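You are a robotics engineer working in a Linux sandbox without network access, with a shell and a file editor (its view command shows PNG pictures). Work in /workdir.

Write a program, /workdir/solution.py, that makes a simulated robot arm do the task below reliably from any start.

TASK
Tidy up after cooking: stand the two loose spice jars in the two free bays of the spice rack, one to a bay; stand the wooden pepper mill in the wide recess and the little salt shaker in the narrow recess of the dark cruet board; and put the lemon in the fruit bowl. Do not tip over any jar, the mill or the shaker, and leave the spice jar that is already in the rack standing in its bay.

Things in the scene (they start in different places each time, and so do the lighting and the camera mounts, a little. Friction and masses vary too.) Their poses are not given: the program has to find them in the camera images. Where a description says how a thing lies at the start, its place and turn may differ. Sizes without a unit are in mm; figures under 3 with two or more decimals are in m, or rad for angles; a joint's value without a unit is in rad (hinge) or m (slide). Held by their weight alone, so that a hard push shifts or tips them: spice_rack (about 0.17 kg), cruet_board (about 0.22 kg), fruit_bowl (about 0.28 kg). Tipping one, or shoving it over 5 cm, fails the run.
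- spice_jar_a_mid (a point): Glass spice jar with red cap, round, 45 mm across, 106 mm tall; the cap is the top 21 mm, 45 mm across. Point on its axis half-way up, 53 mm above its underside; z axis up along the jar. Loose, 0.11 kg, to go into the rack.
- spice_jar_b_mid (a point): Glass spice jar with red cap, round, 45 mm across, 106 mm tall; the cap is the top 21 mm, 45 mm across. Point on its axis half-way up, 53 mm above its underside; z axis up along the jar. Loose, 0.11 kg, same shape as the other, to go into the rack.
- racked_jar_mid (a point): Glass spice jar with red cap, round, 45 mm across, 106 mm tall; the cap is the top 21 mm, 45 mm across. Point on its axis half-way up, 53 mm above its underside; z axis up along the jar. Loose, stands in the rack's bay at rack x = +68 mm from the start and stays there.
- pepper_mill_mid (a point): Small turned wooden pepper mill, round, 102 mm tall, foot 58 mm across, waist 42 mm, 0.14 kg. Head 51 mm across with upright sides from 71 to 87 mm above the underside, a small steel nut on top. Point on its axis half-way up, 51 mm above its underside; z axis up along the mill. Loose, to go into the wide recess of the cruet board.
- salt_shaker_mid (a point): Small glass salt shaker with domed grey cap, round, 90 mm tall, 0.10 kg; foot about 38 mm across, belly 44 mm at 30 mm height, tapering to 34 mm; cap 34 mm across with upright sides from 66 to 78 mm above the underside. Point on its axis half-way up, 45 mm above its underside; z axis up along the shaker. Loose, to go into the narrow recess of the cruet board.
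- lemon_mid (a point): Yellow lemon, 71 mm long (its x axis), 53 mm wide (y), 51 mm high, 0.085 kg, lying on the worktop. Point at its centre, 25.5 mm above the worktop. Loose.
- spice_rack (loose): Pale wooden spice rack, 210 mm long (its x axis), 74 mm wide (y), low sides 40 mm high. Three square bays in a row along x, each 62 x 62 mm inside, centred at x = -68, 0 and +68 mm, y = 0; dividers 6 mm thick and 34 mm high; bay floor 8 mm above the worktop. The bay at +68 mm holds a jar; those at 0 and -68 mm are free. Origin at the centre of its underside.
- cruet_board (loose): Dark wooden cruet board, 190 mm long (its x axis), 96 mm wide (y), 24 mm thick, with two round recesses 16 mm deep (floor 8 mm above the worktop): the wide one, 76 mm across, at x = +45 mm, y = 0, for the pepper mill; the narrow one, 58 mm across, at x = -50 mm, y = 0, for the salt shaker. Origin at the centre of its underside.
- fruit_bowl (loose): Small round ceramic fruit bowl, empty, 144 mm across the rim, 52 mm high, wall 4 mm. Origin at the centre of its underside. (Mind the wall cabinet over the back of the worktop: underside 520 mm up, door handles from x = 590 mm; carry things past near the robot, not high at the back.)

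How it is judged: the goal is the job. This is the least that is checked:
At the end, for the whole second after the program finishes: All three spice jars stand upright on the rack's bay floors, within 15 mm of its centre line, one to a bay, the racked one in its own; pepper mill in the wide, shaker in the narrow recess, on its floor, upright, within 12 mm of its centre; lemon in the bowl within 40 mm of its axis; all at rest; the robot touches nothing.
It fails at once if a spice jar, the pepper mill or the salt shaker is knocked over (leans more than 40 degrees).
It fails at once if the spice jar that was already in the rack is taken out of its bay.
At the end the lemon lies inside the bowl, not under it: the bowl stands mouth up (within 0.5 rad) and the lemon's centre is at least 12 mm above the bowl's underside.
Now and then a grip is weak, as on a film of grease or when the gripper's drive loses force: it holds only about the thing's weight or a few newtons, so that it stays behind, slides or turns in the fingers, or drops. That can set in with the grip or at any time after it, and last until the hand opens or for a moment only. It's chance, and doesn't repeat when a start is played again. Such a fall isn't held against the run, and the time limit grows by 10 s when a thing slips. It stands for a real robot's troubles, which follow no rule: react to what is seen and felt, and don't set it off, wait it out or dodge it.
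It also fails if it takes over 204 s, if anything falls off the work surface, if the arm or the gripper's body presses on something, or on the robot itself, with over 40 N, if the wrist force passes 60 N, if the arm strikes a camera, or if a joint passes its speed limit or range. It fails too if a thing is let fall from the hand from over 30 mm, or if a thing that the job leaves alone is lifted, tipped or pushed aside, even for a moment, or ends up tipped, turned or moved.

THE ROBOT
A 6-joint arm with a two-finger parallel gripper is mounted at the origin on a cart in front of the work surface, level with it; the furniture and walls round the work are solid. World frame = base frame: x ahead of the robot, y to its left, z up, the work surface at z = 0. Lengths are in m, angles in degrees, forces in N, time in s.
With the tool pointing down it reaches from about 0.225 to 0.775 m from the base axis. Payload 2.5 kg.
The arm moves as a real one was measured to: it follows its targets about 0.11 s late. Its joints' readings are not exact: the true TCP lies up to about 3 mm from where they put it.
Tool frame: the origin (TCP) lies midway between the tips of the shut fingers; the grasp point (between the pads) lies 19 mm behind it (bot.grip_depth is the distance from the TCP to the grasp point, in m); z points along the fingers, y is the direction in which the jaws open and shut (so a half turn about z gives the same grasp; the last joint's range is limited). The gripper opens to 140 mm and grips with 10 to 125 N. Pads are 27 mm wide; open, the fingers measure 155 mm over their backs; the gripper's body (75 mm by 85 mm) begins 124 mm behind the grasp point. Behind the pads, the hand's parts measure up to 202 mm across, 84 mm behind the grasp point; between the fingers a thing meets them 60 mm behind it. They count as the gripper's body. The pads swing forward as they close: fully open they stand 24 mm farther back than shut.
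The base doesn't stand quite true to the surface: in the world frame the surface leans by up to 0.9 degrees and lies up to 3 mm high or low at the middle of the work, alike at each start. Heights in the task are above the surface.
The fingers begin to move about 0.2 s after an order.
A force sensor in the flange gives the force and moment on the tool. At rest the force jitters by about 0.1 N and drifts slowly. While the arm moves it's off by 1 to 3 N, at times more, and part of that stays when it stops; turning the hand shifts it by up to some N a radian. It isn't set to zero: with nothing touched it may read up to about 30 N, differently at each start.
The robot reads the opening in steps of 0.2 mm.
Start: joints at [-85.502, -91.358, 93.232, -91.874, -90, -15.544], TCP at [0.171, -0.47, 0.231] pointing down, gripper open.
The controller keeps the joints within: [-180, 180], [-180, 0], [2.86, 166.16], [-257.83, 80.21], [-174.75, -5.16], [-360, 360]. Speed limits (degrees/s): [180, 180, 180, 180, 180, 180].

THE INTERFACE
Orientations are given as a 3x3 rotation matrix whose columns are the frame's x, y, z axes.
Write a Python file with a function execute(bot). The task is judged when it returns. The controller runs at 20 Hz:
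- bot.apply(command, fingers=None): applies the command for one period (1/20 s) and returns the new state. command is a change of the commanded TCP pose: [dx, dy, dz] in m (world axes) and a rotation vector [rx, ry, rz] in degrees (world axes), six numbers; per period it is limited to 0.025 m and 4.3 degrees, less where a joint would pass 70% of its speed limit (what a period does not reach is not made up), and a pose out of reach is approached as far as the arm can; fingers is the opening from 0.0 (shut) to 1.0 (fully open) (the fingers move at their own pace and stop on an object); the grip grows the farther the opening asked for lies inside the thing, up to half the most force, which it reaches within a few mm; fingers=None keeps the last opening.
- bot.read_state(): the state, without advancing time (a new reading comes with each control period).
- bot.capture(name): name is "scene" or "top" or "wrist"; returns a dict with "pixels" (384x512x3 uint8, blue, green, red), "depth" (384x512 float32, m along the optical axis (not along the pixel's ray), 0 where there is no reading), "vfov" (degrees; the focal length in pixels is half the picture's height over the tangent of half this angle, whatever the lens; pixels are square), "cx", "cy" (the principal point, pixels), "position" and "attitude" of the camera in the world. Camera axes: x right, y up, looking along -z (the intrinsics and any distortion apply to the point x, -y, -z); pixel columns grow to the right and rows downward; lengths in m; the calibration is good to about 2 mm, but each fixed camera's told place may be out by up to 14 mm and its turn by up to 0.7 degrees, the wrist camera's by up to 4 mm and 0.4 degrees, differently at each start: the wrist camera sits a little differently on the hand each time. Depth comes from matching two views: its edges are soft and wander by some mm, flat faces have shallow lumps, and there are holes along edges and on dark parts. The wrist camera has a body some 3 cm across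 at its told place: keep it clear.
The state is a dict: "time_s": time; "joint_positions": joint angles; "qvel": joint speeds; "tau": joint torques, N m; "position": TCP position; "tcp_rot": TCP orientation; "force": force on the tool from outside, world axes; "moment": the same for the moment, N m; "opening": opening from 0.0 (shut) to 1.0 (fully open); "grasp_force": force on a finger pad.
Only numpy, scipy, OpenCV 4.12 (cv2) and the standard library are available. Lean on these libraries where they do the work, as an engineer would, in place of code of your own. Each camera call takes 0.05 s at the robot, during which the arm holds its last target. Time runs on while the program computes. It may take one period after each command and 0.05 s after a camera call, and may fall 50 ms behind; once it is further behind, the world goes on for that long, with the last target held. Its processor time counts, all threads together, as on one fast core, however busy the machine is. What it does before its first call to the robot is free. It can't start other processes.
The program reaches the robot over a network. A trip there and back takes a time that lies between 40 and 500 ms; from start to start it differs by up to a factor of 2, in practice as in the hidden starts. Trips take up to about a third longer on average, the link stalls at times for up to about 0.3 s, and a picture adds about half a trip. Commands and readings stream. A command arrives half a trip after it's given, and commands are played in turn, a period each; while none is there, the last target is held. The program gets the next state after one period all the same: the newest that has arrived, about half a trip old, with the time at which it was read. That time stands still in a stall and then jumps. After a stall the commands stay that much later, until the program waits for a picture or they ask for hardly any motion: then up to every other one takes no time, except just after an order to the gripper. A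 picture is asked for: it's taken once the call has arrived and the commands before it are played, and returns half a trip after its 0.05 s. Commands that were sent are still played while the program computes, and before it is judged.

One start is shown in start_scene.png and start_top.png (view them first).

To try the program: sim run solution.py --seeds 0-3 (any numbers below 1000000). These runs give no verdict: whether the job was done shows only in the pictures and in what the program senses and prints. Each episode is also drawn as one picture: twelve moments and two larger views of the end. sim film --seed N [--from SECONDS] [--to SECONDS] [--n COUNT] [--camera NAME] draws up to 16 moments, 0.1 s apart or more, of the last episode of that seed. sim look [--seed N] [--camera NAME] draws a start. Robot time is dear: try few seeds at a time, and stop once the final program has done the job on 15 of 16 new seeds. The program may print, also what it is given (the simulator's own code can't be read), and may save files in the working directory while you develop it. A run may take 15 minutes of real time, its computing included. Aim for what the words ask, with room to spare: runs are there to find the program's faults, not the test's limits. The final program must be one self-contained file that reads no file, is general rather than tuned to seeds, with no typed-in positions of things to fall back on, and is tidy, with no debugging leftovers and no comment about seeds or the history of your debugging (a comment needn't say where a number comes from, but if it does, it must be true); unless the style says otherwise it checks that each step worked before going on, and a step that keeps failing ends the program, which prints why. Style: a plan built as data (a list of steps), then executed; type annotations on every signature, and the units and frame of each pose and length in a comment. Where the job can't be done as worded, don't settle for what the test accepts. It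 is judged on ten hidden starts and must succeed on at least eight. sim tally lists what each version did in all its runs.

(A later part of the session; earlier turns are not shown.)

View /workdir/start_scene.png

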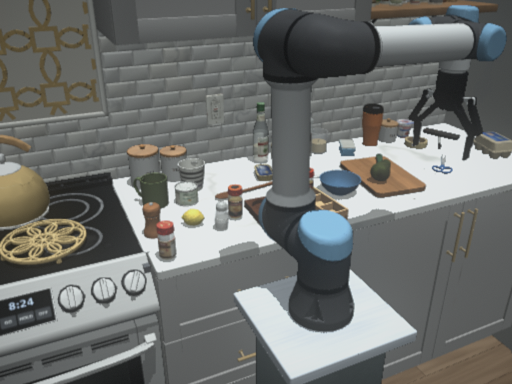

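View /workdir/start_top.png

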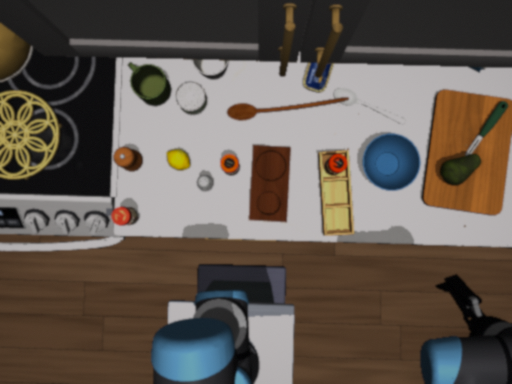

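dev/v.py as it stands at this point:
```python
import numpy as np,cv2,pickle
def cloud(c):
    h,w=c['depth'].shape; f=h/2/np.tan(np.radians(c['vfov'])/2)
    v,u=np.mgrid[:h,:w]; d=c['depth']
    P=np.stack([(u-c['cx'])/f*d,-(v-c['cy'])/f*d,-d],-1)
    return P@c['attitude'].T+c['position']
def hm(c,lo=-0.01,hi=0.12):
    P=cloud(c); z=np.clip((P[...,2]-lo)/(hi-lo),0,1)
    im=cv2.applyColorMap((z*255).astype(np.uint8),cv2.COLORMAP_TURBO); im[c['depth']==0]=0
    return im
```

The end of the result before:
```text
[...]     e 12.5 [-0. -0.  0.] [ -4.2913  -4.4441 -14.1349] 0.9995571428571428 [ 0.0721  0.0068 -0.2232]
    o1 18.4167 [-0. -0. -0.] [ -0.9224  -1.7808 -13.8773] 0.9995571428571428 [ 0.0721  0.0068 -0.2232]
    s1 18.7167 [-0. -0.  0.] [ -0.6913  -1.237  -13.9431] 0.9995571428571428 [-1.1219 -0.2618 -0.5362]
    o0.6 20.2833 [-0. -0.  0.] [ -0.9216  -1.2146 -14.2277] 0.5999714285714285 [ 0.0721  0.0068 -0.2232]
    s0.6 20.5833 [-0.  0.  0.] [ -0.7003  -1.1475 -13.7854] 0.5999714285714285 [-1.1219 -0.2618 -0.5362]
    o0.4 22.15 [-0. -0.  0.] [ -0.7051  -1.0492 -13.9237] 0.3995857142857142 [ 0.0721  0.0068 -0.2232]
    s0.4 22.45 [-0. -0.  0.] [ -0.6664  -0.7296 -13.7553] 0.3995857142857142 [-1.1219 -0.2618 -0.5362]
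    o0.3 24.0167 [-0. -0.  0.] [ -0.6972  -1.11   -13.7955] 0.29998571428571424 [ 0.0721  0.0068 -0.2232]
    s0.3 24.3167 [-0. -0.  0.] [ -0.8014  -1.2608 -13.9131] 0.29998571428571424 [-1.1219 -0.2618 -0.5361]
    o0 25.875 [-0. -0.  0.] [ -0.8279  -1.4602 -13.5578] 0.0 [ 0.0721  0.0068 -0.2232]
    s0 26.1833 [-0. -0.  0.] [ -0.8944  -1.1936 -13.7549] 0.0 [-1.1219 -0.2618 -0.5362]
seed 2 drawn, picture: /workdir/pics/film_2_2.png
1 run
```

```bash
cd /workdir; python3 -c "
import sys;sys.path.insert(0,'dev')
from v import *
D,L=pickle.load(open('dev/d1.pkl','rb'))
cv2.imwrite('m.png',np.vstack([np.hstack([D[n]['pixels'],hm(D[n])]) for n in 'abce']))
cv2.imwrite('m2.png',np.vstack([np.hstack([D['o'+n]['pixels'],D['s'+n]['pixels']]) for n in ('0.6','0.3','0')]))
for n in 'abcde':
  P=cloud(D[n]);m=(abs(P[...,2])<.015)&(P[...,0]>.32)&(P[...,0]<.7)&(P[...,1]<.3)&(P[...,1]>-.38)
  Q=P[m]
  for t in (.02,.006,.003,.002):
    A=np.c_[Q[:,:2]-[.45,0],np.ones(len(Q))];w=np.linalg.lstsq(A,Q[:,2],rcond=None)[0];r=Q[:,2]-A@w;Q=Q[abs(r)<t]
  print(n,np.degrees(w[:2]),w[2],r.std(),len(Q))
for p,y,s in L[-90:-50:2]:print(s['time_s'],s['opening'])
"
```

View /workdir/m.png

View /workdir/m2.png

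```text
a [-0.4691711 -0.4020392] -0.002757006329654671 0.0009462670847825309 36313
b [-0.43289075 -0.37870857] -0.0014942446823617854 0.0008811431990036607 66213
c [-0.34578655 -0.3505457 ] -0.00027719538977516846 0.000872439553216249 50383
d [-0.13009174 -0.26242966] -0.0006219815026067068 0.0008513280632331475 35238
e [-0.18586415 -0.07562066] -0.0013595878209725573 0.0008684732564087316 43564
19.6667 0.5999714285714285
19.7667 0.5999714285714285
19.8667 0.5999714285714285
19.9667 0.5999714285714285
20.5833 0.5999714285714285
20.6833 0.5999714285714285
20.7833 0.5999714285714285
20.8833 0.5999714285714285
20.9833 0.5003714285714286
21.0833 0.4007714285714285
21.1833 0.3995857142857142
21.2833 0.3995857142857142
21.3833 0.3995857142857142
21.4833 0.3995857142857142
21.5833 0.3995857142857142
21.6833 0.3995857142857142
21.7833 0.3995857142857142
22.15 0.3995857142857142
22.5 0.3995857142857142
22.6 0.3995857142857142
```

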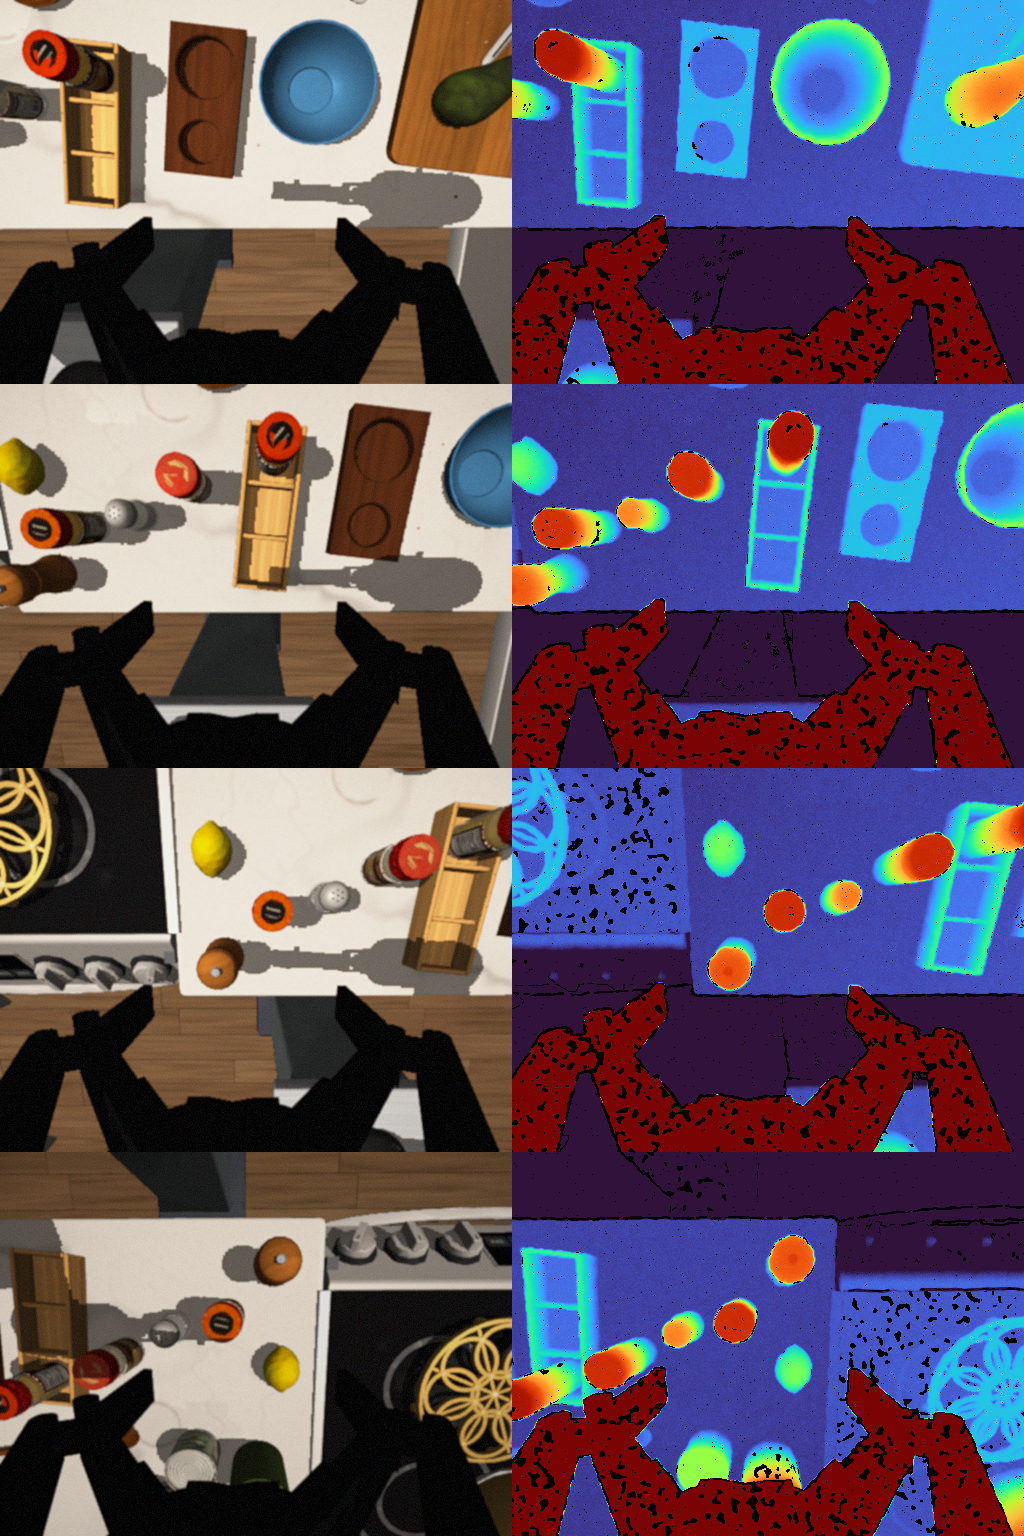

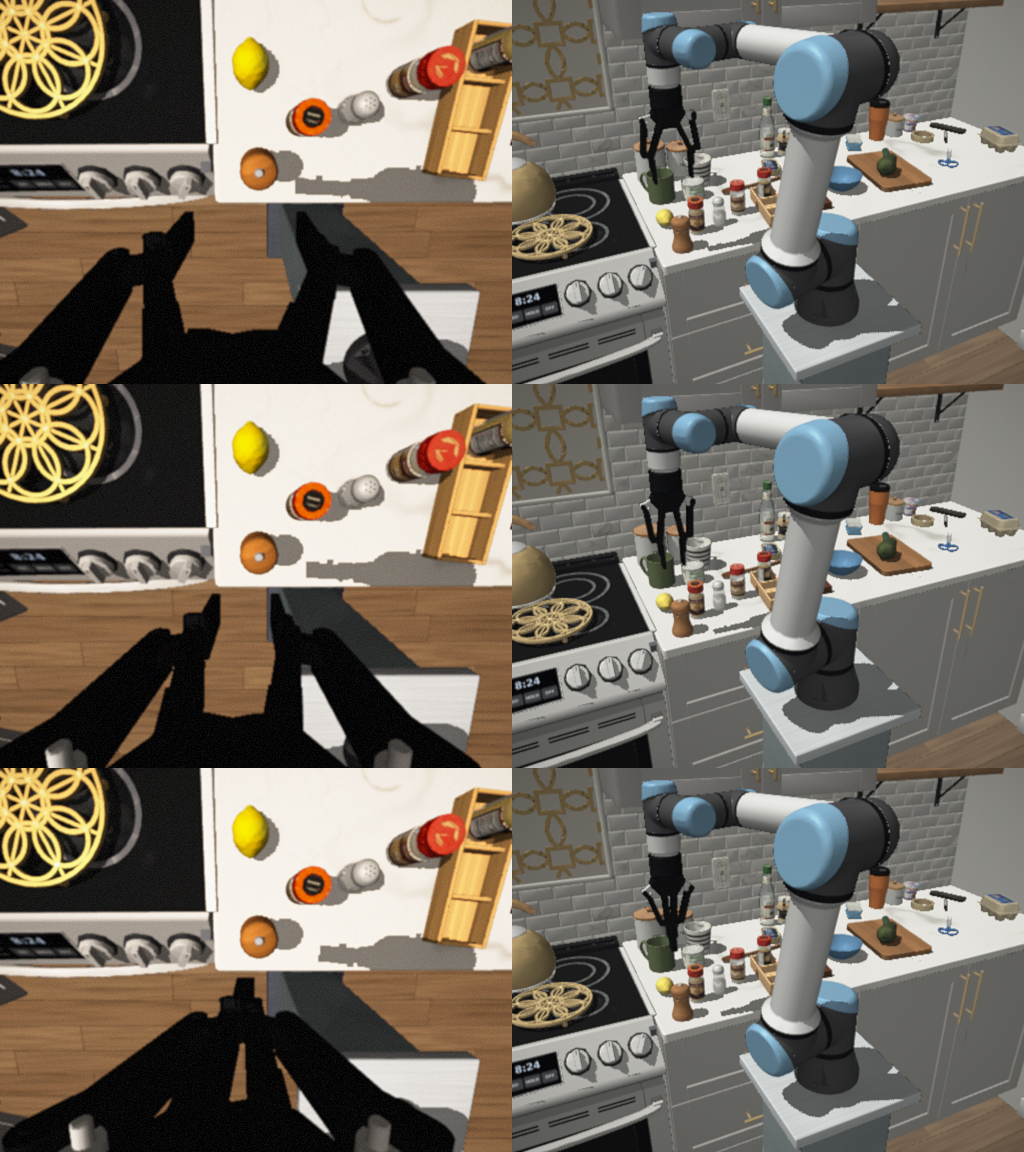

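```bash
cd /workdir; cat > dev/a.py <<'E'
import sys;sys.path.insert(0,'dev')
from v import *
D,L=pickle.load(open('dev/d1.pkl','rb'))
for n in ('o1','o0.6','o0.4','o0.3','o0'):
  c=D[n];s=c['s'];P=cloud(c)
  ok=cv2.erode(((c['depth']>0)&(c['depth']<.25)).astype('u1'),np.ones((3,3)))>0
  T=(P[ok]-s['position'])@s['tcp_rot']*1000
  print(n)
  for z in range(0,-140,-10):
    m=(T[:,2]<=z)&(T[:,2]>z-10)
    if m.sum()>5: print('  ',z,'y out',np.percentile(T[m,1],[.5,99.5]).round(),'in',np.percentile(abs(T[m,1]),1).round(),'x',np.percentile(T[m,0],[2,98]).round())
E
python3 dev/a.py
```

```text
o1
   -20 y out [-73.  75.] in 69.0 x [-12.  12.]
   -30 y out [-72.  75.] in 69.0 x [-12.  12.]
   -40 y out [-74.  74.] in 69.0 x [-12.  11.]
   -50 y out [-72.  71.] in 69.0 x [-12.  11.]
   -60 y out [-74.  73.] in 69.0 x [-11.  12.]
   -70 y out [-75.  76.] in 69.0 x [-11.  12.]
   -80 y out [-77.  99.] in 66.0 x [-6. 16.]
   -90 y out [-95.  95.] in 65.0 x [ 2. 17.]
   -100 y out [-98.  98.] in 59.0 x [-11.  11.]
   -110 y out [-94.  93.] in 51.0 x [-11.  10.]
   -120 y out [-89.  90.] in 43.0 x [-10.  10.]
   -130 y out [-84.  83.] in 37.0 x [-11.  11.]
o0.6
   -10 y out [-45.  48.] in 41.0 x [-9. 12.]
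   -20 y out [-45.  48.] in 41.0 x [-7. 12.]
   -30 y out [-47.  48.] in 41.0 x [-11.  11.]
   -40 y out [-46.  48.] in 41.0 x [-12.  11.]
   -50 y out [-47.  48.] in 41.0 x [-12.  12.]
   -60 y out [-46.  50.] in 41.0 x [-11.  12.]
   -70 y out [-62.  62.] in 41.0 x [-4. 17.]
   -80 y out [-68.  71.] in 39.0 x [-10.  11.]
   -90 y out [-70.  70.] in 35.0 x [-12.  10.]
   -100 y out [-69.  70.] in 32.0 x [-11.  10.]
   -110 y out [-68.  68.] in 29.0 x [-11.  10.]
   -120 y out [-66.  67.] in 24.0 x [-12.  10.]
   -130 y out [-65.  66.] in 20.0 x [-12.  14.]
o0.4
   -10 y out [-32.  34.] in 27.0 x [-4. 11.]
   -20 y out [-32.  33.] in 27.0 x [-8. 12.]
   -30 y out [-32.  29.] in 27.0 x [-7. 12.]
   -40 y out [-32.  37.] in 27.0 x [-10.  11.]
   -50 y out [-32.  40.] in 27.0 x [-8. 12.]
   -60 y out [-32.  38.] in 27.0 x [-13.  14.]
   -70 y out [-57.  56.] in 28.0 x [-6. 17.]
   -80 y out [-57.  57.] in 28.0 x [-10.  10.]
   -90 y out [-58.  58.] in 24.0 x [-11.  10.]
   -100 y out [-58.  57.] in 22.0 x [-12.  10.]
   -110 y out [-58.  59.] in 20.0 x [-12.  10.]
   -120 y out [-58.  59.] in 18.0 x [-12.  10.]
   -130 y out [-59.  59.] in 16.0 x [-12.  15.]
o0.3
   -10 y out [-24. -20.] in 20.0 x [-4. 12.]
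   -20 y out [-25.  22.] in 20.0 x [-9. 11.]
   -30 y out [-25.  32.] in 20.0 x [-8. 11.]
   -40 y out [-26.  33.] in 20.0 x [-8. 12.]
   -50 y out [-25.  32.] in 20.0 x [-7. 12.]
   -60 y out [-35.  31.] in 21.0 x [-12.  16.]
   -70 y out [-50.  46.] in 21.0 x [-6. 17.]
   -80 y out [-50.  48.] in 20.0 x [-12.  10.]
   -90 y out [-52.  53.] in 18.0 x [-13.  10.]
   -100 y out [-50.  53.] in 17.0 x [-12.  10.]
   -110 y out [-54.  54.] in 15.0 x [-10.  10.]
   -120 y out [-54.  55.] in 14.0 x [-13.  10.]
   -130 y out [-55.  57.] in 12.0 x [-12.  15.]
o0
   0 y out [-4.  6.] in 0.0 x [11. 11.]
   -10 y out [-5.  6.] in 0.0 x [11. 12.]
   -20 y out [-5.  6.] in 0.0 x [11. 12.]
   -30 y out [-2. 20.] in 0.0 x [ 5. 12.]
   -40 y out [-5. 18.] in 0.0 x [ 4. 12.]
   -50 y out [-4. 12.] in 0.0 x [-18.  13.]
   -60 y out [-12.  17.] in 0.0 x [-13.  17.]
   -70 y out [-29.  33.] in 1.0 x [-10.  16.]
   -80 y out [-32.  33.] in 2.0 x [-10.  10.]
   -90 y out [-36.  36.] in 2.0 x [-11.  10.]
   -100 y out [-39.  39.] in 3.0 x [-10.  10.]
   -110 y out [-40.  43.] in 3.0 x [-12.  10.]
   -120 y out [-44.  46.] in 4.0 x [-12.  10.]
   -130 y out [-48.  48.] in 4.0 x [-11.  15.]
```

```bash
cd /workdir; cat > dev/p2.py <<'E'
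import numpy as np, pickle, cv2
def cloud(c):
    h,w=c['depth'].shape; f=h/2/np.tan(np.radians(c['vfov'])/2)
    v,u=np.mgrid[:h,:w]; d=c['depth']
    P=np.stack([(u-c['cx'])/f*d,-(v-c['cy'])/f*d,-d],-1)
    return P@c['attitude'].T+c['position']
def execute(bot):
    np.set_printoptions(precision=4,suppress=True)
    s=bot.read_state()
    cur=[s['position'].copy(),np.degrees(np.arctan2(s['tcp_rot'][1,0],s['tcp_rot'][0,0]))]
    L=[];D={}
    def ap(c,f=None):
        s=bot.apply(c,f);L.append((cur[0].copy(),cur[1],s));return s
    def mv(p,yaw,f=None):
        p=np.array(p);p0,y0=cur[0].copy(),cur[1]
        n=int(max(np.linalg.norm(p-p0)/0.012,abs(yaw-y0)/3.5,4)*1.57)+1
        if abs(p-p0)[2]>.04:n*=2
        for k in range(1,n+1):
            u=.5-.5*np.cos(np.pi*k/n)
            q=p0+(p-p0)*u;y=y0+(yaw-y0)*u
            c=[*(q-cur[0]),0,0,y-cur[1]];cur[:]=q,y
            ap(c,f)
        for k in range(8):s=ap([0]*6)
        return s
    def cap(k,n='wrist'):
        c=bot.capture(n);s=ap([0]*6);c['s']=s;D[k]=c
        return c
    def hold(n,f=None):
        for k in range(n):s=ap([0]*6,f)
        return s
    def loc(c,g,h):
        P=cloud(c).reshape(-1,3);P=P[(np.linalg.norm(P[:,:2]-g,axis=1)<.04)&(P[:,2]>h)&(P[:,2]<.125)]
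        return P[:,:2].mean(0)
    for i,y in enumerate((-.28,-.1,.08,.26)):
        mv((.38,y,.24),0);c=cap('v%d'%i)
    P=cloud(c).reshape(-1,3);P=P[(P[:,2]>.1)&(P[:,2]<.115)&(P[:,0]<.55)&(P[:,1]>.1)]
    g=np.median(P[:,:2],0);g=loc(c,g,.09);print(g)
    G=[]
    for yaw in (-90,90,0):
        a=np.radians(yaw);mv((*(g-.072*np.array([np.cos(a),np.sin(a)])),.16),yaw);G.append(loc(cap('y%d'%yaw),g,.09))
    print(G);g=(G[0]+G[1])/2
    mv((*g,.16),0,.5);mv((*g,.05),0);cap('pre')
    for w in (50,47,46,45,44.5,44,43.5,43,42,40,43,44):
        s=hold(16,w/140);print(w,s['opening']*140,s['grasp_force'],s['force'])
    s=hold(16,43/140)
    cap('g0');s=mv((*g,.15),0);cap('g1');print(s['force'],s['grasp_force'])
    s=mv((*g,.052),0);f0=s['force']
    for z in np.arange(.0515,.044,-.0005):
        s=mv((*g,z),0);print(round(z,4),s['position'][2],s['force']-f0,s['grasp_force'])
        if s['force'][2]-f0[2]>25:break
    hold(20,.5);mv((*g,.16),0)
    pickle.dump((D,L),open("/workdir/dev/d2.pkl","wb"))
E
sim run dev/p2.py --seeds 2
```

```text
seed 2: ran (50.04 s)
  peaks (forces smoothed over 0.04 s; joint_speed as a share of its limit): {'wrist_N': 58.5, 'joint_speed': 0.42}
  printed:
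    [0.443  0.1728]
    [array([0.4441, 0.1744]), array([0.4454, 0.17  ]), array([0.4426, 0.1714])]
    50 49.965999999999994 0.0 [ -1.2025  -0.7212 -12.6501]
    47 46.977999999999994 0.0 [ -1.1946  -0.745  -12.355 ]
    46 45.982 0.0 [ -1.1071  -0.9979 -12.7396]
    45 44.986 0.018933819792437134 [ -1.1932  -1.0274 -12.6336]
    44.5 44.653999999999996 2.2850049920089077 [ -1.2742  -1.2659 -11.8025]
    44 44.321999999999996 7.503285246784799 [ -1.3951  -1.1296 -11.344 ]
    43.5 43.989999999999995 14.867934487410821 [ -1.3878  -0.9664 -11.1276]
    43 43.824 22.686180013697594 [ -1.5853  -1.2289 -10.385 ]
    42 43.49199999999999 38.981367393862456 [-1.8063 -0.9083 -9.2962]
    40 42.99399999999999 61.3896617046521 [-1.5335 -0.5909 -8.529 ]
    43 43.32599999999999 41.98846609091561 [ -0.7719  -0.5465 -10.0872]
    44 44.15599999999999 12.684462625184096 [ -0.7365  -0.6407 -11.9241]
    [ -1.0896  -0.3445 -14.893 ] 22.68951879814267
    0.0515 0.05387138274852102 [0.0154 0.4197 5.0253] 23.903929570788023
    0.051 0.05372230488891097 [-1.0018 -0.0613 10.2058] 24.37275651807795
    0.0505 0.053522450601718896 [-1.106  -0.8099 14.8073] 24.735301663022256
    0.05 0.05321350158653601 [-1.1292 -0.2129 16.6188] 25.039028284300002
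    0.0495 0.05292666839751109 [-1.7439 -0.3311 19.854 ] 25.32552280492382
    0.049 0.052519945860212455 [-1.3251 -0.7413 21.0913] 25.583469045850507
    0.0485 0.05210922654565488 [-1.2846 -0.3604 22.1157] 25.83238525698107
    0.048 0.0516810653871331 [-0.9633 -0.6811 22.6827] 26.0788821463575
    0.0475 0.05117111892515884 [-0.6411 -0.0851 22.5679] 26.25971337853116
    0.047 0.05084866938164131 [-1.3865 -0.192  25.3254] 26.57294938715495
seed 2 drawn, picture: /workdir/pics/film_3_2.png
1 run
```

```bash
cd /workdir; cat > dev/a.py <<'E'
import sys;sys.path.insert(0,'dev')
from v import *
np.set_printoptions(precision=2,suppress=True)
D,L=pickle.load(open('dev/d2.pkl','rb'))
for p,y,s in L:
  if 38.5<s['time_s']<45: print(round(s['time_s'],2),round(p[2]*1000,1),s['position']*1000,s['force'],round(s['grasp_force'],1),round(s['opening']*140,1))
cv2.imwrite('m.png',np.vstack([np.hstack([D[n]['pixels'],hm(D[n],*r)]) for n,r in (('y0',()),('g0',()),('g1',(.09,.22)))]))
E
python3 dev/a.py
```

View /workdir/m.png

```text
38.55 51.5 [446.36 172.34  53.97] [-8.06 -1.82 21.84] 23.7 43.8
38.6 51.5 [446.43 172.39  53.89] [-6.17 -0.82 19.97] 23.6 43.8
38.65 51.5 [446.55 172.4   53.88] [-7.04 -1.   21.94] 23.8 43.8
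38.7 51.5 [446.59 172.39  53.87] [-7.75 -1.21 23.38] 23.8 43.8
38.75 51.5 [446.61 172.4   53.87] [-7.59 -1.26 23.82] 23.9 43.8
38.8 51.5 [446.63 172.4   53.87] [-7.76 -0.88 24.14] 23.9 43.8
38.85 51.5 [446.64 172.4   53.87] [-7.73 -1.2  23.97] 23.9 43.8
38.9 51.5 [446.63 172.4   53.87] [-7.89 -1.   24.14] 23.9 43.8
38.95 51.5 [446.63 172.4   53.87] [-7.67 -1.31 23.94] 23.9 43.8
39.0 51.5 [446.62 172.4   53.86] [-7.86 -1.18 24.23] 23.9 43.8
39.05 51.4 [446.64 172.4   53.87] [-7.47 -1.3  24.09] 23.9 43.8
39.1 51.3 [446.63 172.4   53.87] [-7.66 -1.21 24.13] 23.9 43.8
39.15 51.2 [446.63 172.4   53.87] [-7.6  -0.92 24.28] 23.9 43.8
39.2 51.1 [446.64 172.4   53.85] [-7.9  -1.18 24.71] 23.9 43.8
39.25 51.0 [446.67 172.4   53.86] [-8.1  -1.47 25.77] 24.0 43.8
39.3 51.0 [446.7  172.4   53.84] [-8.49 -1.59 26.51] 24.1 43.8
39.35 51.0 [446.76 172.41  53.82] [-8.69 -1.69 28.57] 24.2 43.8
39.4 51.0 [446.81 172.45  53.78] [-9.17 -1.61 29.32] 24.3 43.8
39.45 51.0 [446.87 172.44  53.78] [-8.99 -1.98 30.35] 24.4 43.8
39.5 51.0 [446.88 172.42  53.74] [-8.32 -1.43 27.56] 24.3 43.8
39.55 51.0 [446.91 172.44  53.71] [-8.31 -1.86 28.99] 24.4 43.8
39.6 51.0 [446.91 172.44  53.7 ] [-8.74 -1.77 29.55] 24.4 43.8
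39.65 51.0 [446.91 172.44  53.71] [-8.6  -1.79 29.31] 24.4 43.8
39.7 51.0 [446.92 172.44  53.72] [-8.68 -1.79 29.12] 24.4 43.8
39.75 51.0 [446.93 172.44  53.72] [-8.05 -1.81 29.11] 24.4 43.8
39.8 50.9 [446.92 172.44  53.71] [-8.7  -2.06 28.96] 24.4 43.8
39.85 50.8 [446.93 172.44  53.72] [-8.47 -1.99 29.07] 24.4 43.8
39.9 50.7 [446.91 172.44  53.71] [-8.85 -1.64 29.22] 24.4 43.8
39.95 50.6 [446.93 172.44  53.71] [-8.39 -1.85 29.4 ] 24.4 43.8
40.0 50.5 [446.95 172.45  53.69] [-8.85 -2.15 30.4 ] 24.5 43.8
40.05 50.5 [446.99 172.46  53.68] [-9.6  -2.19 31.89] 24.6 43.8
40.1 50.5 [447.03 172.44  53.6 ] [-9.05 -1.94 31.9 ] 24.6 43.8
40.15 50.5 [447.11 172.44  53.6 ] [-9.16 -2.49 33.3 ] 24.7 43.8
40.2 50.5 [447.11 172.43  53.51] [-8.64 -2.62 32.37] 24.7 43.8
40.25 50.5 [447.17 172.44  53.51] [-8.73 -2.59 33.42] 24.7 43.8
40.3 50.5 [447.18 172.44  53.52] [-8.95 -2.29 33.3 ] 24.7 43.8
40.35 50.5 [447.19 172.43  53.51] [-9.09 -2.81 33.75] 24.7 43.8
40.4 50.5 [447.19 172.43  53.51] [-8.48 -2.58 33.62] 24.7 43.8
40.45 50.5 [447.2  172.44  53.52] [-8.79 -2.54 33.73] 24.7 43.8
40.5 50.5 [447.2  172.43  53.51] [-8.9  -2.4  33.55] 24.7 43.8
40.55 50.4 [447.19 172.43  53.51] [-8.94 -2.41 33.71] 24.7 43.8
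40.6 50.3 [447.2  172.43  53.51] [-8.96 -2.28 33.47] 24.7 43.8
40.65 50.2 [447.19 172.43  53.51] [-8.99 -2.62 33.56] 24.7 43.8
40.7 50.1 [447.2  172.44  53.51] [-9.27 -2.4  34.22] 24.8 43.8
40.75 50.0 [447.24 172.43  53.5 ] [-8.59 -2.73 31.73] 24.5 43.8
40.8 50.0 [447.26 172.42  53.42] [-8.71 -1.97 34.57] 24.8 43.8
40.85 50.0 [447.27 172.44  53.35] [-9.21 -2.43 34.23] 24.9 43.8
40.9 50.0 [447.36 172.44  53.32] [-8.8  -1.08 34.4 ] 24.9 43.8
40.95 50.0 [447.38 172.41  53.25] [-8.75 -2.1  35.64] 25.0 43.8
41.0 50.0 [447.39 172.46  53.21] [-8.45 -1.92 35.56] 25.0 43.8
41.05 50.0 [447.42 172.46  53.21] [-8.76 -1.72 35.44] 25.0 43.8
41.1 50.0 [447.42 172.46  53.21] [-9.25 -2.1  35.52] 25.0 43.8
41.15 50.0 [447.42 172.46  53.21] [-8.74 -2.11 35.31] 25.0 43.8
41.2 50.0 [447.43 172.46  53.21] [-8.81 -1.95 35.54] 25.0 43.8
41.25 50.0 [447.43 172.47  53.21] [-8.88 -2.02 35.57] 25.0 43.8
41.3 49.9 [447.43 172.46  53.21] [-8.71 -2.03 35.74] 25.0 43.8
41.35 49.8 [447.42 172.46  53.21] [-8.77 -1.94 35.67] 25.0 43.8
41.4 49.7 [447.43 172.46  53.21] [-8.68 -1.83 36.01] 25.0 43.8
41.45 49.6 [447.43 172.46  53.21] [-8.8  -2.07 36.22] 25.1 43.8
41.5 49.5 [447.45 172.46  53.19] [-9.03 -1.86 36.99] 25.1 43.8
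41.55 49.5 [447.47 172.45  53.11] [-8.12 -2.48 37.16] 25.2 43.8
41.6 49.5 [447.53 172.45  53.1 ] [-8.42 -1.32 35.78] 25.0 43.8
41.65 49.5 [447.55 172.46  53.01] [-9.03 -2.12 38.38] 25.3 43.8
41.7 49.5 [447.6  172.45  53.  ] [-9.42 -2.1  39.59] 25.4 43.8
41.75 49.5 [447.61 172.44  52.93] [-9.09 -1.94 38.53] 25.3 43.8
41.8 49.5 [447.62 172.44  52.92] [-9.14 -2.16 38.4 ] 25.3 43.8
41.85 49.5 [447.64 172.44  52.93] [-8.96 -2.47 38.77] 25.3 43.8
41.9 49.5 [447.64 172.44  52.93] [-9.29 -2.2  38.67] 25.3 43.8
41.95 49.5 [447.63 172.45  52.93] [-9.43 -2.06 38.77] 25.3 43.8
42.0 49.5 [447.64 172.44  52.93] [-9.3  -2.23 38.8 ] 25.3 43.8
42.05 49.4 [447.64 172.44  52.93] [-9.14 -2.39 38.54] 25.3 43.8
42.1 49.3 [447.64 172.44  52.93] [-9.45 -2.11 38.75] 25.3 43.8
42.15 49.2 [447.64 172.44  52.92] [-9.21 -2.23 38.58] 25.3 43.8
42.2 49.1 [447.64 172.44  52.92] [-9.23 -2.25 39.19] 25.3 43.8
42.25 49.0 [447.62 172.45  52.85] [-8.25 -1.12 35.29] 25.2 43.8
42.3 49.0 [447.64 172.44  52.76] [-7.79 -2.65 34.71] 25.0 43.8
42.35 49.0 [447.67 172.47  52.7 ] [-9.05 -2.17 39.81] 25.5 43.8
42.4 49.0 [447.67 172.46  52.61] [-8.78 -2.08 40.04] 25.5 43.8
42.45 49.0 [447.73 172.47  52.59] [-8.95 -1.94 41.46] 25.6 43.8
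42.5 49.0 [447.71 172.46  52.52] [-8.39 -1.96 39.83] 25.5 43.8
42.55 49.0 [447.74 172.46  52.51] [-8.66 -1.97 40.12] 25.6 43.8
42.6 49.0 [447.76 172.46  52.52] [-8.61 -2.09 40.12] 25.6 43.8
42.65 49.0 [447.76 172.46  52.52] [-8.75 -1.88 40.43] 25.6 43.8
42.7 49.0 [447.76 172.45  52.52] [-9.01 -2.47 40.01] 25.6 43.8
42.75 49.0 [447.75 172.46  52.52] [-8.62 -1.77 39.91] 25.6 43.8
42.8 48.9 [447.76 172.46  52.53] [-8.63 -1.69 40.34] 25.6 43.8
42.85 48.8 [447.77 172.46  52.53] [-8.92 -2.15 40.05] 25.6 43.8
42.9 48.7 [447.76 172.46  52.52] [-8.64 -2.09 40.12] 25.6 43.8
42.95 48.6 [447.76 172.46  52.51] [-8.97 -2.52 40.68] 25.6 43.8
43.0 48.5 [447.79 172.46  52.51] [-9.2  -2.41 41.82] 25.7 43.8
43.05 48.5 [447.76 172.44  52.4 ] [-8.3  -2.42 41.08] 25.7 43.8
43.1 48.5 [447.85 172.45  52.39] [-7.6  -2.23 37.12] 25.4 43.8
43.15 48.5 [447.77 172.48  52.2 ] [-8.43 -1.87 40.99] 25.8 43.8
43.2 48.5 [447.8  172.46  52.15] [-8.78 -1.62 39.03] 25.7 43.8
43.25 48.5 [447.83 172.47  52.1 ] [-9.28 -2.3  40.76] 25.8 43.8
43.3 48.5 [447.85 172.47  52.11] [-8.71 -2.02 41.15] 25.8 43.8
43.35 48.5 [447.85 172.47  52.1 ] [-8.89 -2.58 40.97] 25.8 43.8
43.4 48.5 [447.85 172.47  52.1 ] [-9.05 -2.26 40.93] 25.8 43.8
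43.45 48.5 [447.85 172.47  52.11] [-8.97 -2.09 41.03] 25.8 43.8
43.5 48.5 [447.85 172.48  52.1 ] [-8.89 -2.02 40.79] 25.8 43.8
43.55 48.4 [447.84 172.47  52.1 ] [-8.85 -2.32 40.78] 25.8 43.8
43.6 48.3 [447.84 172.47  52.1 ] [-8.82 -2.17 40.88] 25.8 43.8
43.65 48.2 [447.85 172.48  52.1 ] [-9.3  -2.05 40.5 ] 25.8 43.8
43.7 48.1 [447.86 172.47  52.1 ] [-9.22 -2.4  41.46] 25.9 43.8
43.75 48.0 [447.89 172.47  52.09] [-7.8  -3.06 38.03] 25.6 43.8
43.8 48.0 [447.88 172.47  51.99] [-8.88 -2.14 42.21] 26.0 43.8
43.85 48.0 [447.87 172.45  51.9 ] [-8.59 -1.9  42.01] 26.0 43.8
43.9 48.0 [447.95 172.45  51.88] [-7.06 -1.55 36.74] 25.4 43.8
43.95 48.0 [447.85 172.48  51.67] [-8.4  -2.24 40.72] 26.0 43.8
44.0 48.0 [447.92 172.48  51.68] [-8.7  -2.45 41.28] 26.1 43.8
44.05 48.0 [447.92 172.48  51.68] [-8.79 -2.36 41.57] 26.1 43.8
44.1 48.0 [447.93 172.48  51.68] [-8.75 -2.21 41.76] 26.1 43.8
44.15 48.0 [447.92 172.49  51.68] [-9.05 -2.25 42.11] 26.1 43.8
44.2 48.0 [447.93 172.48  51.68] [-8.65 -2.41 41.6 ] 26.1 43.8
44.25 48.0 [447.93 172.48  51.68] [-8.97 -2.05 41.65] 26.1 43.8
44.3 47.9 [447.93 172.47  51.68] [-8.84 -2.18 41.87] 26.1 43.8
44.35 47.8 [447.92 172.48  51.67] [-8.59 -2.23 41.59] 26.1 43.8
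44.4 47.7 [447.94 172.48  51.68] [-8.62 -2.12 41.89] 26.1 43.8
44.45 47.6 [447.91 172.45  51.63] [-8.71 -1.7  39.21] 26.0 43.8
44.5 47.5 [447.92 172.48  51.58] [-8.57 -2.28 41.55] 26.1 43.8
44.55 47.5 [447.96 172.47  51.56] [-8.14 -1.77 39.46] 25.8 43.8
44.6 47.5 [447.96 172.46  51.47] [-8.75 -2.02 43.02] 26.2 43.8
44.65 47.5 [447.96 172.45  51.37] [-8.5  -1.9  42.72] 26.3 43.8
44.7 47.5 [448.02 172.46  51.35] [-8.29 -2.67 39.77] 26.2 43.8
44.75 47.5 [447.91 172.48  51.17] [-8.26 -1.7  41.12] 26.2 43.8
44.8 47.5 [447.95 172.47  51.17] [-8.42 -1.68 41.37] 26.3 43.8
44.85 47.5 [447.95 172.48  51.16] [-8.56 -1.78 41.51] 26.3 43.8
44.9 47.5 [447.96 172.48  51.17] [-8.77 -1.87 41.27] 26.3 43.8
44.95 47.5 [447.96 172.48  51.17] [-8.32 -1.82 41.49] 26.3 43.8
```

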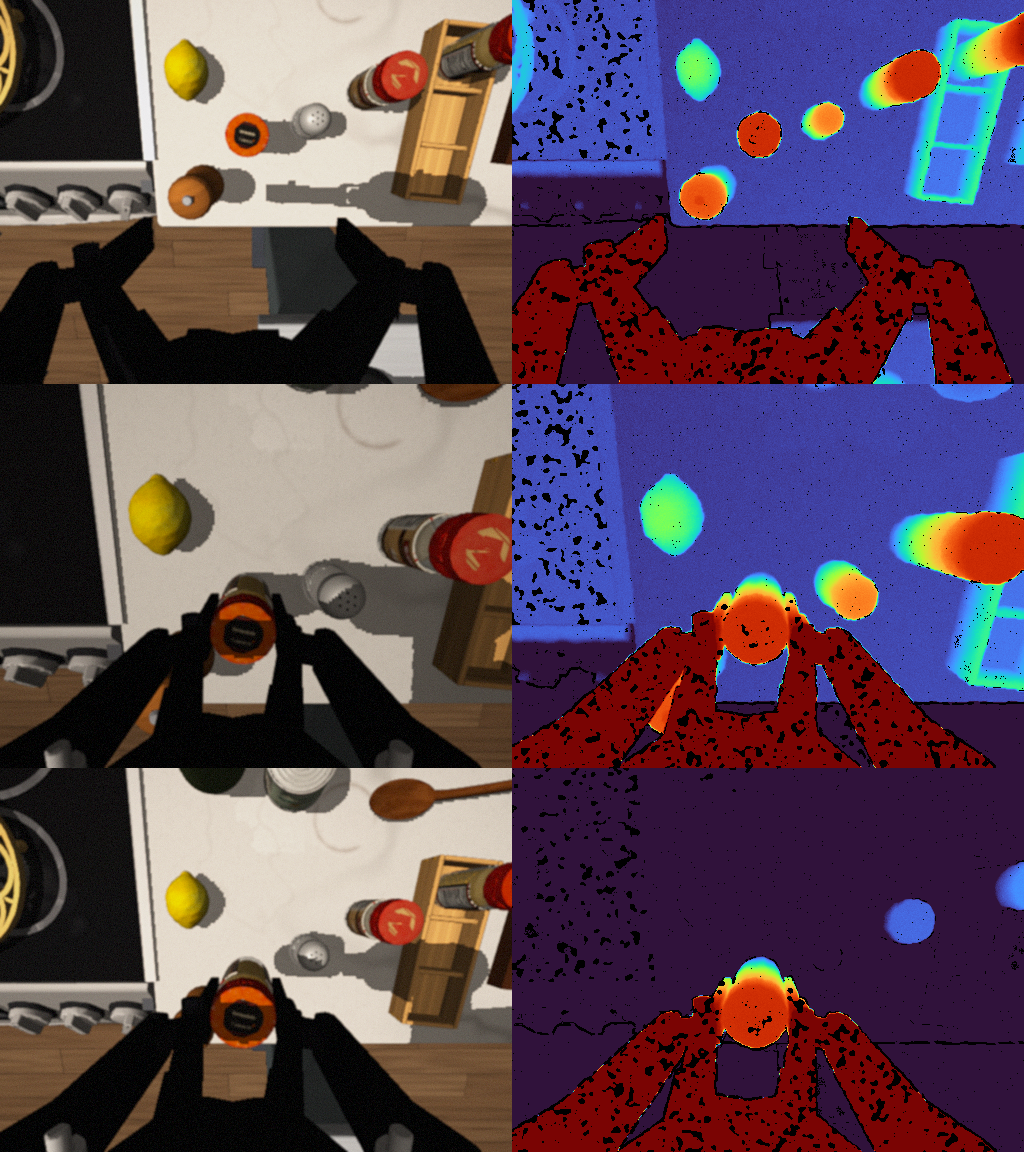

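```bash
cd /workdir; cat > dev/a.py <<'E'
import sys;sys.path.insert(0,'dev')
from v import *
np.set_printoptions(precision=2,suppress=True)
D,L=pickle.load(open('dev/d2.pkl','rb'))
for p,y,s in L:
  if 32.6<s['time_s']<38.3: print(round(s['time_s'],2),round(p[2]*1000,1),s['position']*1000,s['force'],round(s['grasp_force'],1),round(s['opening']*140,1))
for n in ('pre','g0','g1'):
  c=D[n];s=c['s'];T=(cloud(c)[c['depth']>0]-s['position'])@s['tcp_rot']*1000
  m=(abs(T[:,0])<15)&(abs(T[:,1])<15)&(T[:,2]>-90);print(n,np.median(T[m,2]),s['time_s'])
E
python3 dev/a.py
```

```text
32.62 50.0 [444.97 172.25  50.23] [ -1.17  -0.94 -10.26] 42.0 43.3
32.67 50.0 [444.97 172.25  50.22] [ -0.77  -0.6  -10.41] 42.0 43.3
32.73 50.0 [444.97 172.25  50.23] [ -0.98  -0.55 -10.01] 42.0 43.3
32.77 50.0 [444.97 172.24  50.22] [ -0.92  -0.67 -10.01] 42.0 43.3
32.83 50.0 [444.97 172.25  50.22] [ -0.93  -0.88 -10.46] 42.0 43.3
32.88 50.0 [444.85 172.24  50.11] [ -0.8   -0.86 -11.93] 13.3 44.2
32.92 50.0 [444.87 172.24  50.1 ] [ -0.55  -0.7  -11.65] 12.7 44.2
32.98 50.0 [444.87 172.24  50.11] [ -1.1   -0.34 -11.89] 12.7 44.2
33.02 50.0 [444.87 172.25  50.11] [ -1.    -0.7  -11.77] 12.7 44.2
33.08 50.0 [444.87 172.24  50.11] [ -0.75  -0.73 -11.58] 12.7 44.2
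33.12 50.0 [444.88 172.24  50.11] [ -1.04  -0.86 -11.77] 12.7 44.2
33.17 50.0 [444.87 172.24  50.11] [ -0.98  -0.57 -11.81] 12.7 44.2
33.23 50.0 [444.87 172.24  50.11] [ -1.03  -0.55 -12.07] 12.7 44.2
33.27 50.0 [444.87 172.24  50.11] [ -0.74  -0.64 -11.92] 12.7 44.2
33.33 50.0 [444.87 172.24  50.11] [ -0.81  -0.61 -11.87] 12.7 44.2
33.38 50.0 [444.87 172.24  50.11] [ -0.92  -0.68 -11.8 ] 12.7 44.2
33.42 50.0 [444.87 172.25  50.11] [ -0.53  -0.58 -11.92] 12.7 44.2
33.48 50.0 [444.87 172.25  50.11] [ -0.77  -0.51 -11.73] 12.7 44.2
33.52 50.0 [444.87 172.25  50.11] [ -0.92  -0.57 -11.79] 12.7 44.2
33.58 50.0 [444.87 172.24  50.12] [ -1.09  -0.43 -11.68] 12.7 44.2
33.62 50.0 [444.87 172.24  50.11] [ -0.73  -0.83 -12.01] 12.7 44.2
33.67 50.0 [444.9  172.25  50.15] [ -1.12  -0.79 -11.42] 22.7 43.8
33.73 50.0 [444.9  172.25  50.16] [ -1.11  -0.72 -10.96] 22.7 43.8
33.77 50.0 [444.89 172.25  50.15] [ -0.92  -0.74 -10.47] 22.7 43.8
33.83 50.0 [444.89 172.26  50.15] [ -0.84  -0.22 -10.82] 22.7 43.8
33.88 50.0 [444.9  172.25  50.16] [ -1.01  -0.47 -10.92] 22.7 43.8
33.92 50.0 [444.9  172.25  50.16] [ -1.15  -0.46 -11.05] 22.7 43.8
33.98 50.0 [444.9  172.25  50.16] [ -0.92  -1.01 -10.8 ] 22.7 43.8
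34.02 50.0 [444.89 172.25  50.16] [ -0.79  -0.76 -10.93] 22.7 43.8
34.08 50.0 [444.89 172.25  50.15] [ -1.08  -0.65 -10.96] 22.7 43.8
34.39 50.0 [444.89 172.25  50.16] [ -1.06  -0.56 -11.25] 22.7 43.8
34.44 50.3 [444.89 172.25  50.15] [ -1.13  -0.49 -11.11] 22.7 43.8
34.49 51.3 [444.89 172.25  50.15] [ -1.08  -0.54 -10.95] 22.7 43.8
34.54 52.8 [444.89 172.25  50.15] [ -1.2   -0.65 -11.13] 22.7 43.8
34.59 55.0 [444.87 172.25  50.17] [ -0.68  -0.22 -12.48] 22.7 43.8
34.64 57.7 [444.7  172.22  50.25] [ -1.51  -0.81 -14.8 ] 22.7 43.8
34.69 60.9 [444.58 172.21  50.76] [ -0.95  -0.49 -15.42] 22.7 43.8
34.74 64.6 [444.54 172.21  51.85] [ -1.6   -0.63 -15.51] 22.7 43.8
34.79 68.8 [444.54 172.21  53.54] [ -1.08  -1.49 -14.99] 22.7 43.8
34.84 73.4 [444.57 172.21  55.69] [ -1.18  -1.19 -14.77] 22.7 43.8
34.89 78.3 [444.56 172.2   58.26] [ -0.88  -1.15 -15.56] 22.7 43.8
34.94 83.5 [444.55 172.22  61.42] [ -1.21  -0.6  -15.57] 22.7 43.8
34.99 88.9 [444.57 172.21  65.12] [ -1.67   0.   -14.53] 22.7 43.8
35.04 94.4 [444.6  172.21  69.28] [ -0.9   -0.94 -15.87] 22.7 43.8
35.09 100.0 [444.62 172.21  73.84] [ -0.69  -0.63 -15.29] 22.7 43.8
35.14 105.6 [444.63 172.22  78.71] [ -1.16  -0.68 -15.69] 22.7 43.8
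35.19 111.1 [444.65 172.23  83.87] [ -0.58  -0.27 -14.85] 22.7 43.8
35.24 116.5 [444.67 172.22  89.23] [  0.19  -1.08 -15.12] 22.7 43.8
35.29 121.7 [444.69 172.22  94.72] [ -1.09  -0.87 -15.08] 22.7 43.8
35.34 126.6 [444.7  172.23 100.26] [ -0.51  -1.51 -15.54] 22.7 43.8
35.39 131.2 [444.72 172.23 105.82] [ -1.79  -0.42 -14.9 ] 22.7 43.8
35.44 135.4 [444.73 172.24 111.3 ] [ -1.25   0.15 -14.3 ] 22.7 43.8
35.49 139.1 [444.74 172.23 116.63] [ -0.51  -0.33 -14.72] 22.7 43.8
35.54 142.3 [444.75 172.24 121.75] [ -0.86  -0.17 -15.49] 22.7 43.8
35.59 145.0 [444.76 172.24 126.6 ] [ -1.34  -0.9  -14.69] 22.7 43.8
35.64 147.2 [444.75 172.23 131.11] [ -0.12  -0.34 -14.56] 22.7 43.8
35.69 148.7 [444.76 172.24 135.23] [ -0.24  -0.42 -15.43] 22.7 43.8
35.74 149.7 [444.76 172.24 138.9 ] [ -0.76   0.03 -15.23] 22.7 43.8
35.79 150.0 [444.76 172.24 142.09] [ -0.54  -0.29 -13.68] 22.7 43.8
35.84 150.0 [444.76 172.23 144.73] [ -0.63  -0.48 -14.97] 22.7 43.8
35.89 150.0 [444.76 172.24 146.83] [ -0.53  -1.18 -14.77] 22.7 43.8
35.94 150.0 [444.75 172.24 148.32] [ -0.63  -0.71 -15.14] 22.7 43.8
35.99 150.0 [444.76 172.23 149.23] [ -0.25  -0.49 -14.87] 22.7 43.8
36.04 150.0 [444.73 172.24 149.65] [ -0.75  -0.13 -14.94] 22.7 43.8
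36.09 150.0 [444.69 172.23 149.8 ] [ -1.1   -0.13 -15.29] 22.7 43.8
36.14 150.0 [444.7  172.23 149.87] [ -1.07  -0.27 -15.1 ] 22.7 43.8
36.19 150.0 [444.68 172.24 149.89] [ -1.09  -0.34 -14.89] 22.7 43.8
36.5 150.0 [444.65 172.22 149.89] [ -0.72  -0.27 -15.34] 22.7 43.8
36.55 149.6 [444.65 172.23 149.89] [ -0.93  -0.49 -15.24] 22.7 43.8
36.6 148.6 [444.65 172.23 149.89] [ -0.84  -0.52 -15.27] 22.7 43.8
36.65 146.8 [444.65 172.22 149.89] [ -1.21  -0.5  -15.34] 22.7 43.8
36.7 144.4 [444.67 172.22 149.87] [ -0.86  -0.52 -14.73] 22.7 43.8
36.75 141.3 [444.68 172.23 149.69] [ -0.74  -0.53 -14.92] 22.7 43.8
36.8 137.7 [444.72 172.23 149.11] [ -0.69  -0.43 -14.95] 22.7 43.8
36.85 133.5 [444.75 172.23 147.94] [ -0.57  -0.28 -14.67] 22.6 43.8
36.9 128.8 [444.7  172.24 146.07] [ -0.99  -0.75 -14.8 ] 22.6 43.8
36.95 123.8 [444.76 172.23 143.66] [ -1.    -0.31 -13.73] 12.2 44.2
37.0 118.4 [444.77 172.24 140.59] [ -0.54  -0.1  -14.45] 19.6 43.8
37.05 112.7 [444.77 172.23 136.92] [ -0.43   0.14 -13.98] 21.1 43.8
37.1 106.9 [444.77 172.23 132.75] [ -0.3   -0.66 -14.11] 21.1 43.8
37.15 101.0 [444.77 172.24 128.06] [ -0.02  -0.93 -15.05] 21.1 43.8
37.2 95.1 [444.78 172.24 123.05] [ -1.    -1.08 -14.56] 21.1 43.8
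37.25 89.3 [444.77 172.24 117.69] [ -0.58   0.03 -14.68] 21.1 43.8
37.3 83.6 [444.77 172.24 112.09] [ -0.91  -1.52 -14.24] 21.1 43.8
37.35 78.2 [444.75 172.24 106.31] [ -0.91   0.44 -13.98] 21.1 43.8
37.4 73.2 [444.74 172.23 100.47] [ -1.09   0.18 -14.44] 21.1 43.8
37.45 68.5 [444.72 172.24  94.62] [ -1.15  -0.55 -14.8 ] 21.1 43.8
37.5 64.3 [444.7  172.24  88.87] [ -0.66  -1.31 -14.76] 21.1 43.8
37.55 60.7 [444.68 172.22  83.28] [ -1.24  -0.47 -14.26] 21.1 43.8
37.6 57.6 [444.66 172.23  77.96] [  0.18  -1.36 -14.48] 21.1 43.8
37.65 55.2 [444.65 172.22  72.98] [ -0.2   -0.72 -14.79] 21.1 43.8
37.7 53.4 [444.62 172.22  68.4 ] [ -0.63  -1.16 -14.66] 21.1 43.8
37.75 52.4 [444.6  172.21  64.29] [ -0.19  -0.57 -15.22] 21.1 43.8
37.8 52.0 [444.57 172.21  60.72] [ -0.67  -0.87 -14.18] 21.1 43.8
37.85 52.0 [444.56 172.22  57.74] [ -0.07  -1.06 -14.27] 21.1 43.8
37.9 52.0 [444.54 172.21  55.42] [ -1.08  -0.61 -13.74] 21.1 43.8
37.95 52.0 [444.9  172.28  54.05] [-5.98 -1.31 12.22] 22.9 43.8
38.0 52.0 [445.76 172.31  54.03] [-5.24 -0.32 14.01] 23.2 43.8
38.05 52.0 [446.11 172.33  53.99] [-7.16 -1.32 18.69] 23.5 43.8
38.1 52.0 [446.21 172.33  53.99] [-7.66 -1.72 18.89] 23.5 43.8
38.15 52.0 [446.24 172.34  53.99] [-7.39 -1.79 19.4 ] 23.5 43.8
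38.2 52.0 [446.26 172.34  54.  ] [-7.68 -1.73 18.92] 23.5 43.8
38.25 52.0 [446.27 172.34  54.  ] [-7.9  -1.43 19.44] 23.5 43.8
pre -55.1892460118252 23.675
g0 -55.07749738874433 34.3917
g1 -54.92935660660662 36.5
```

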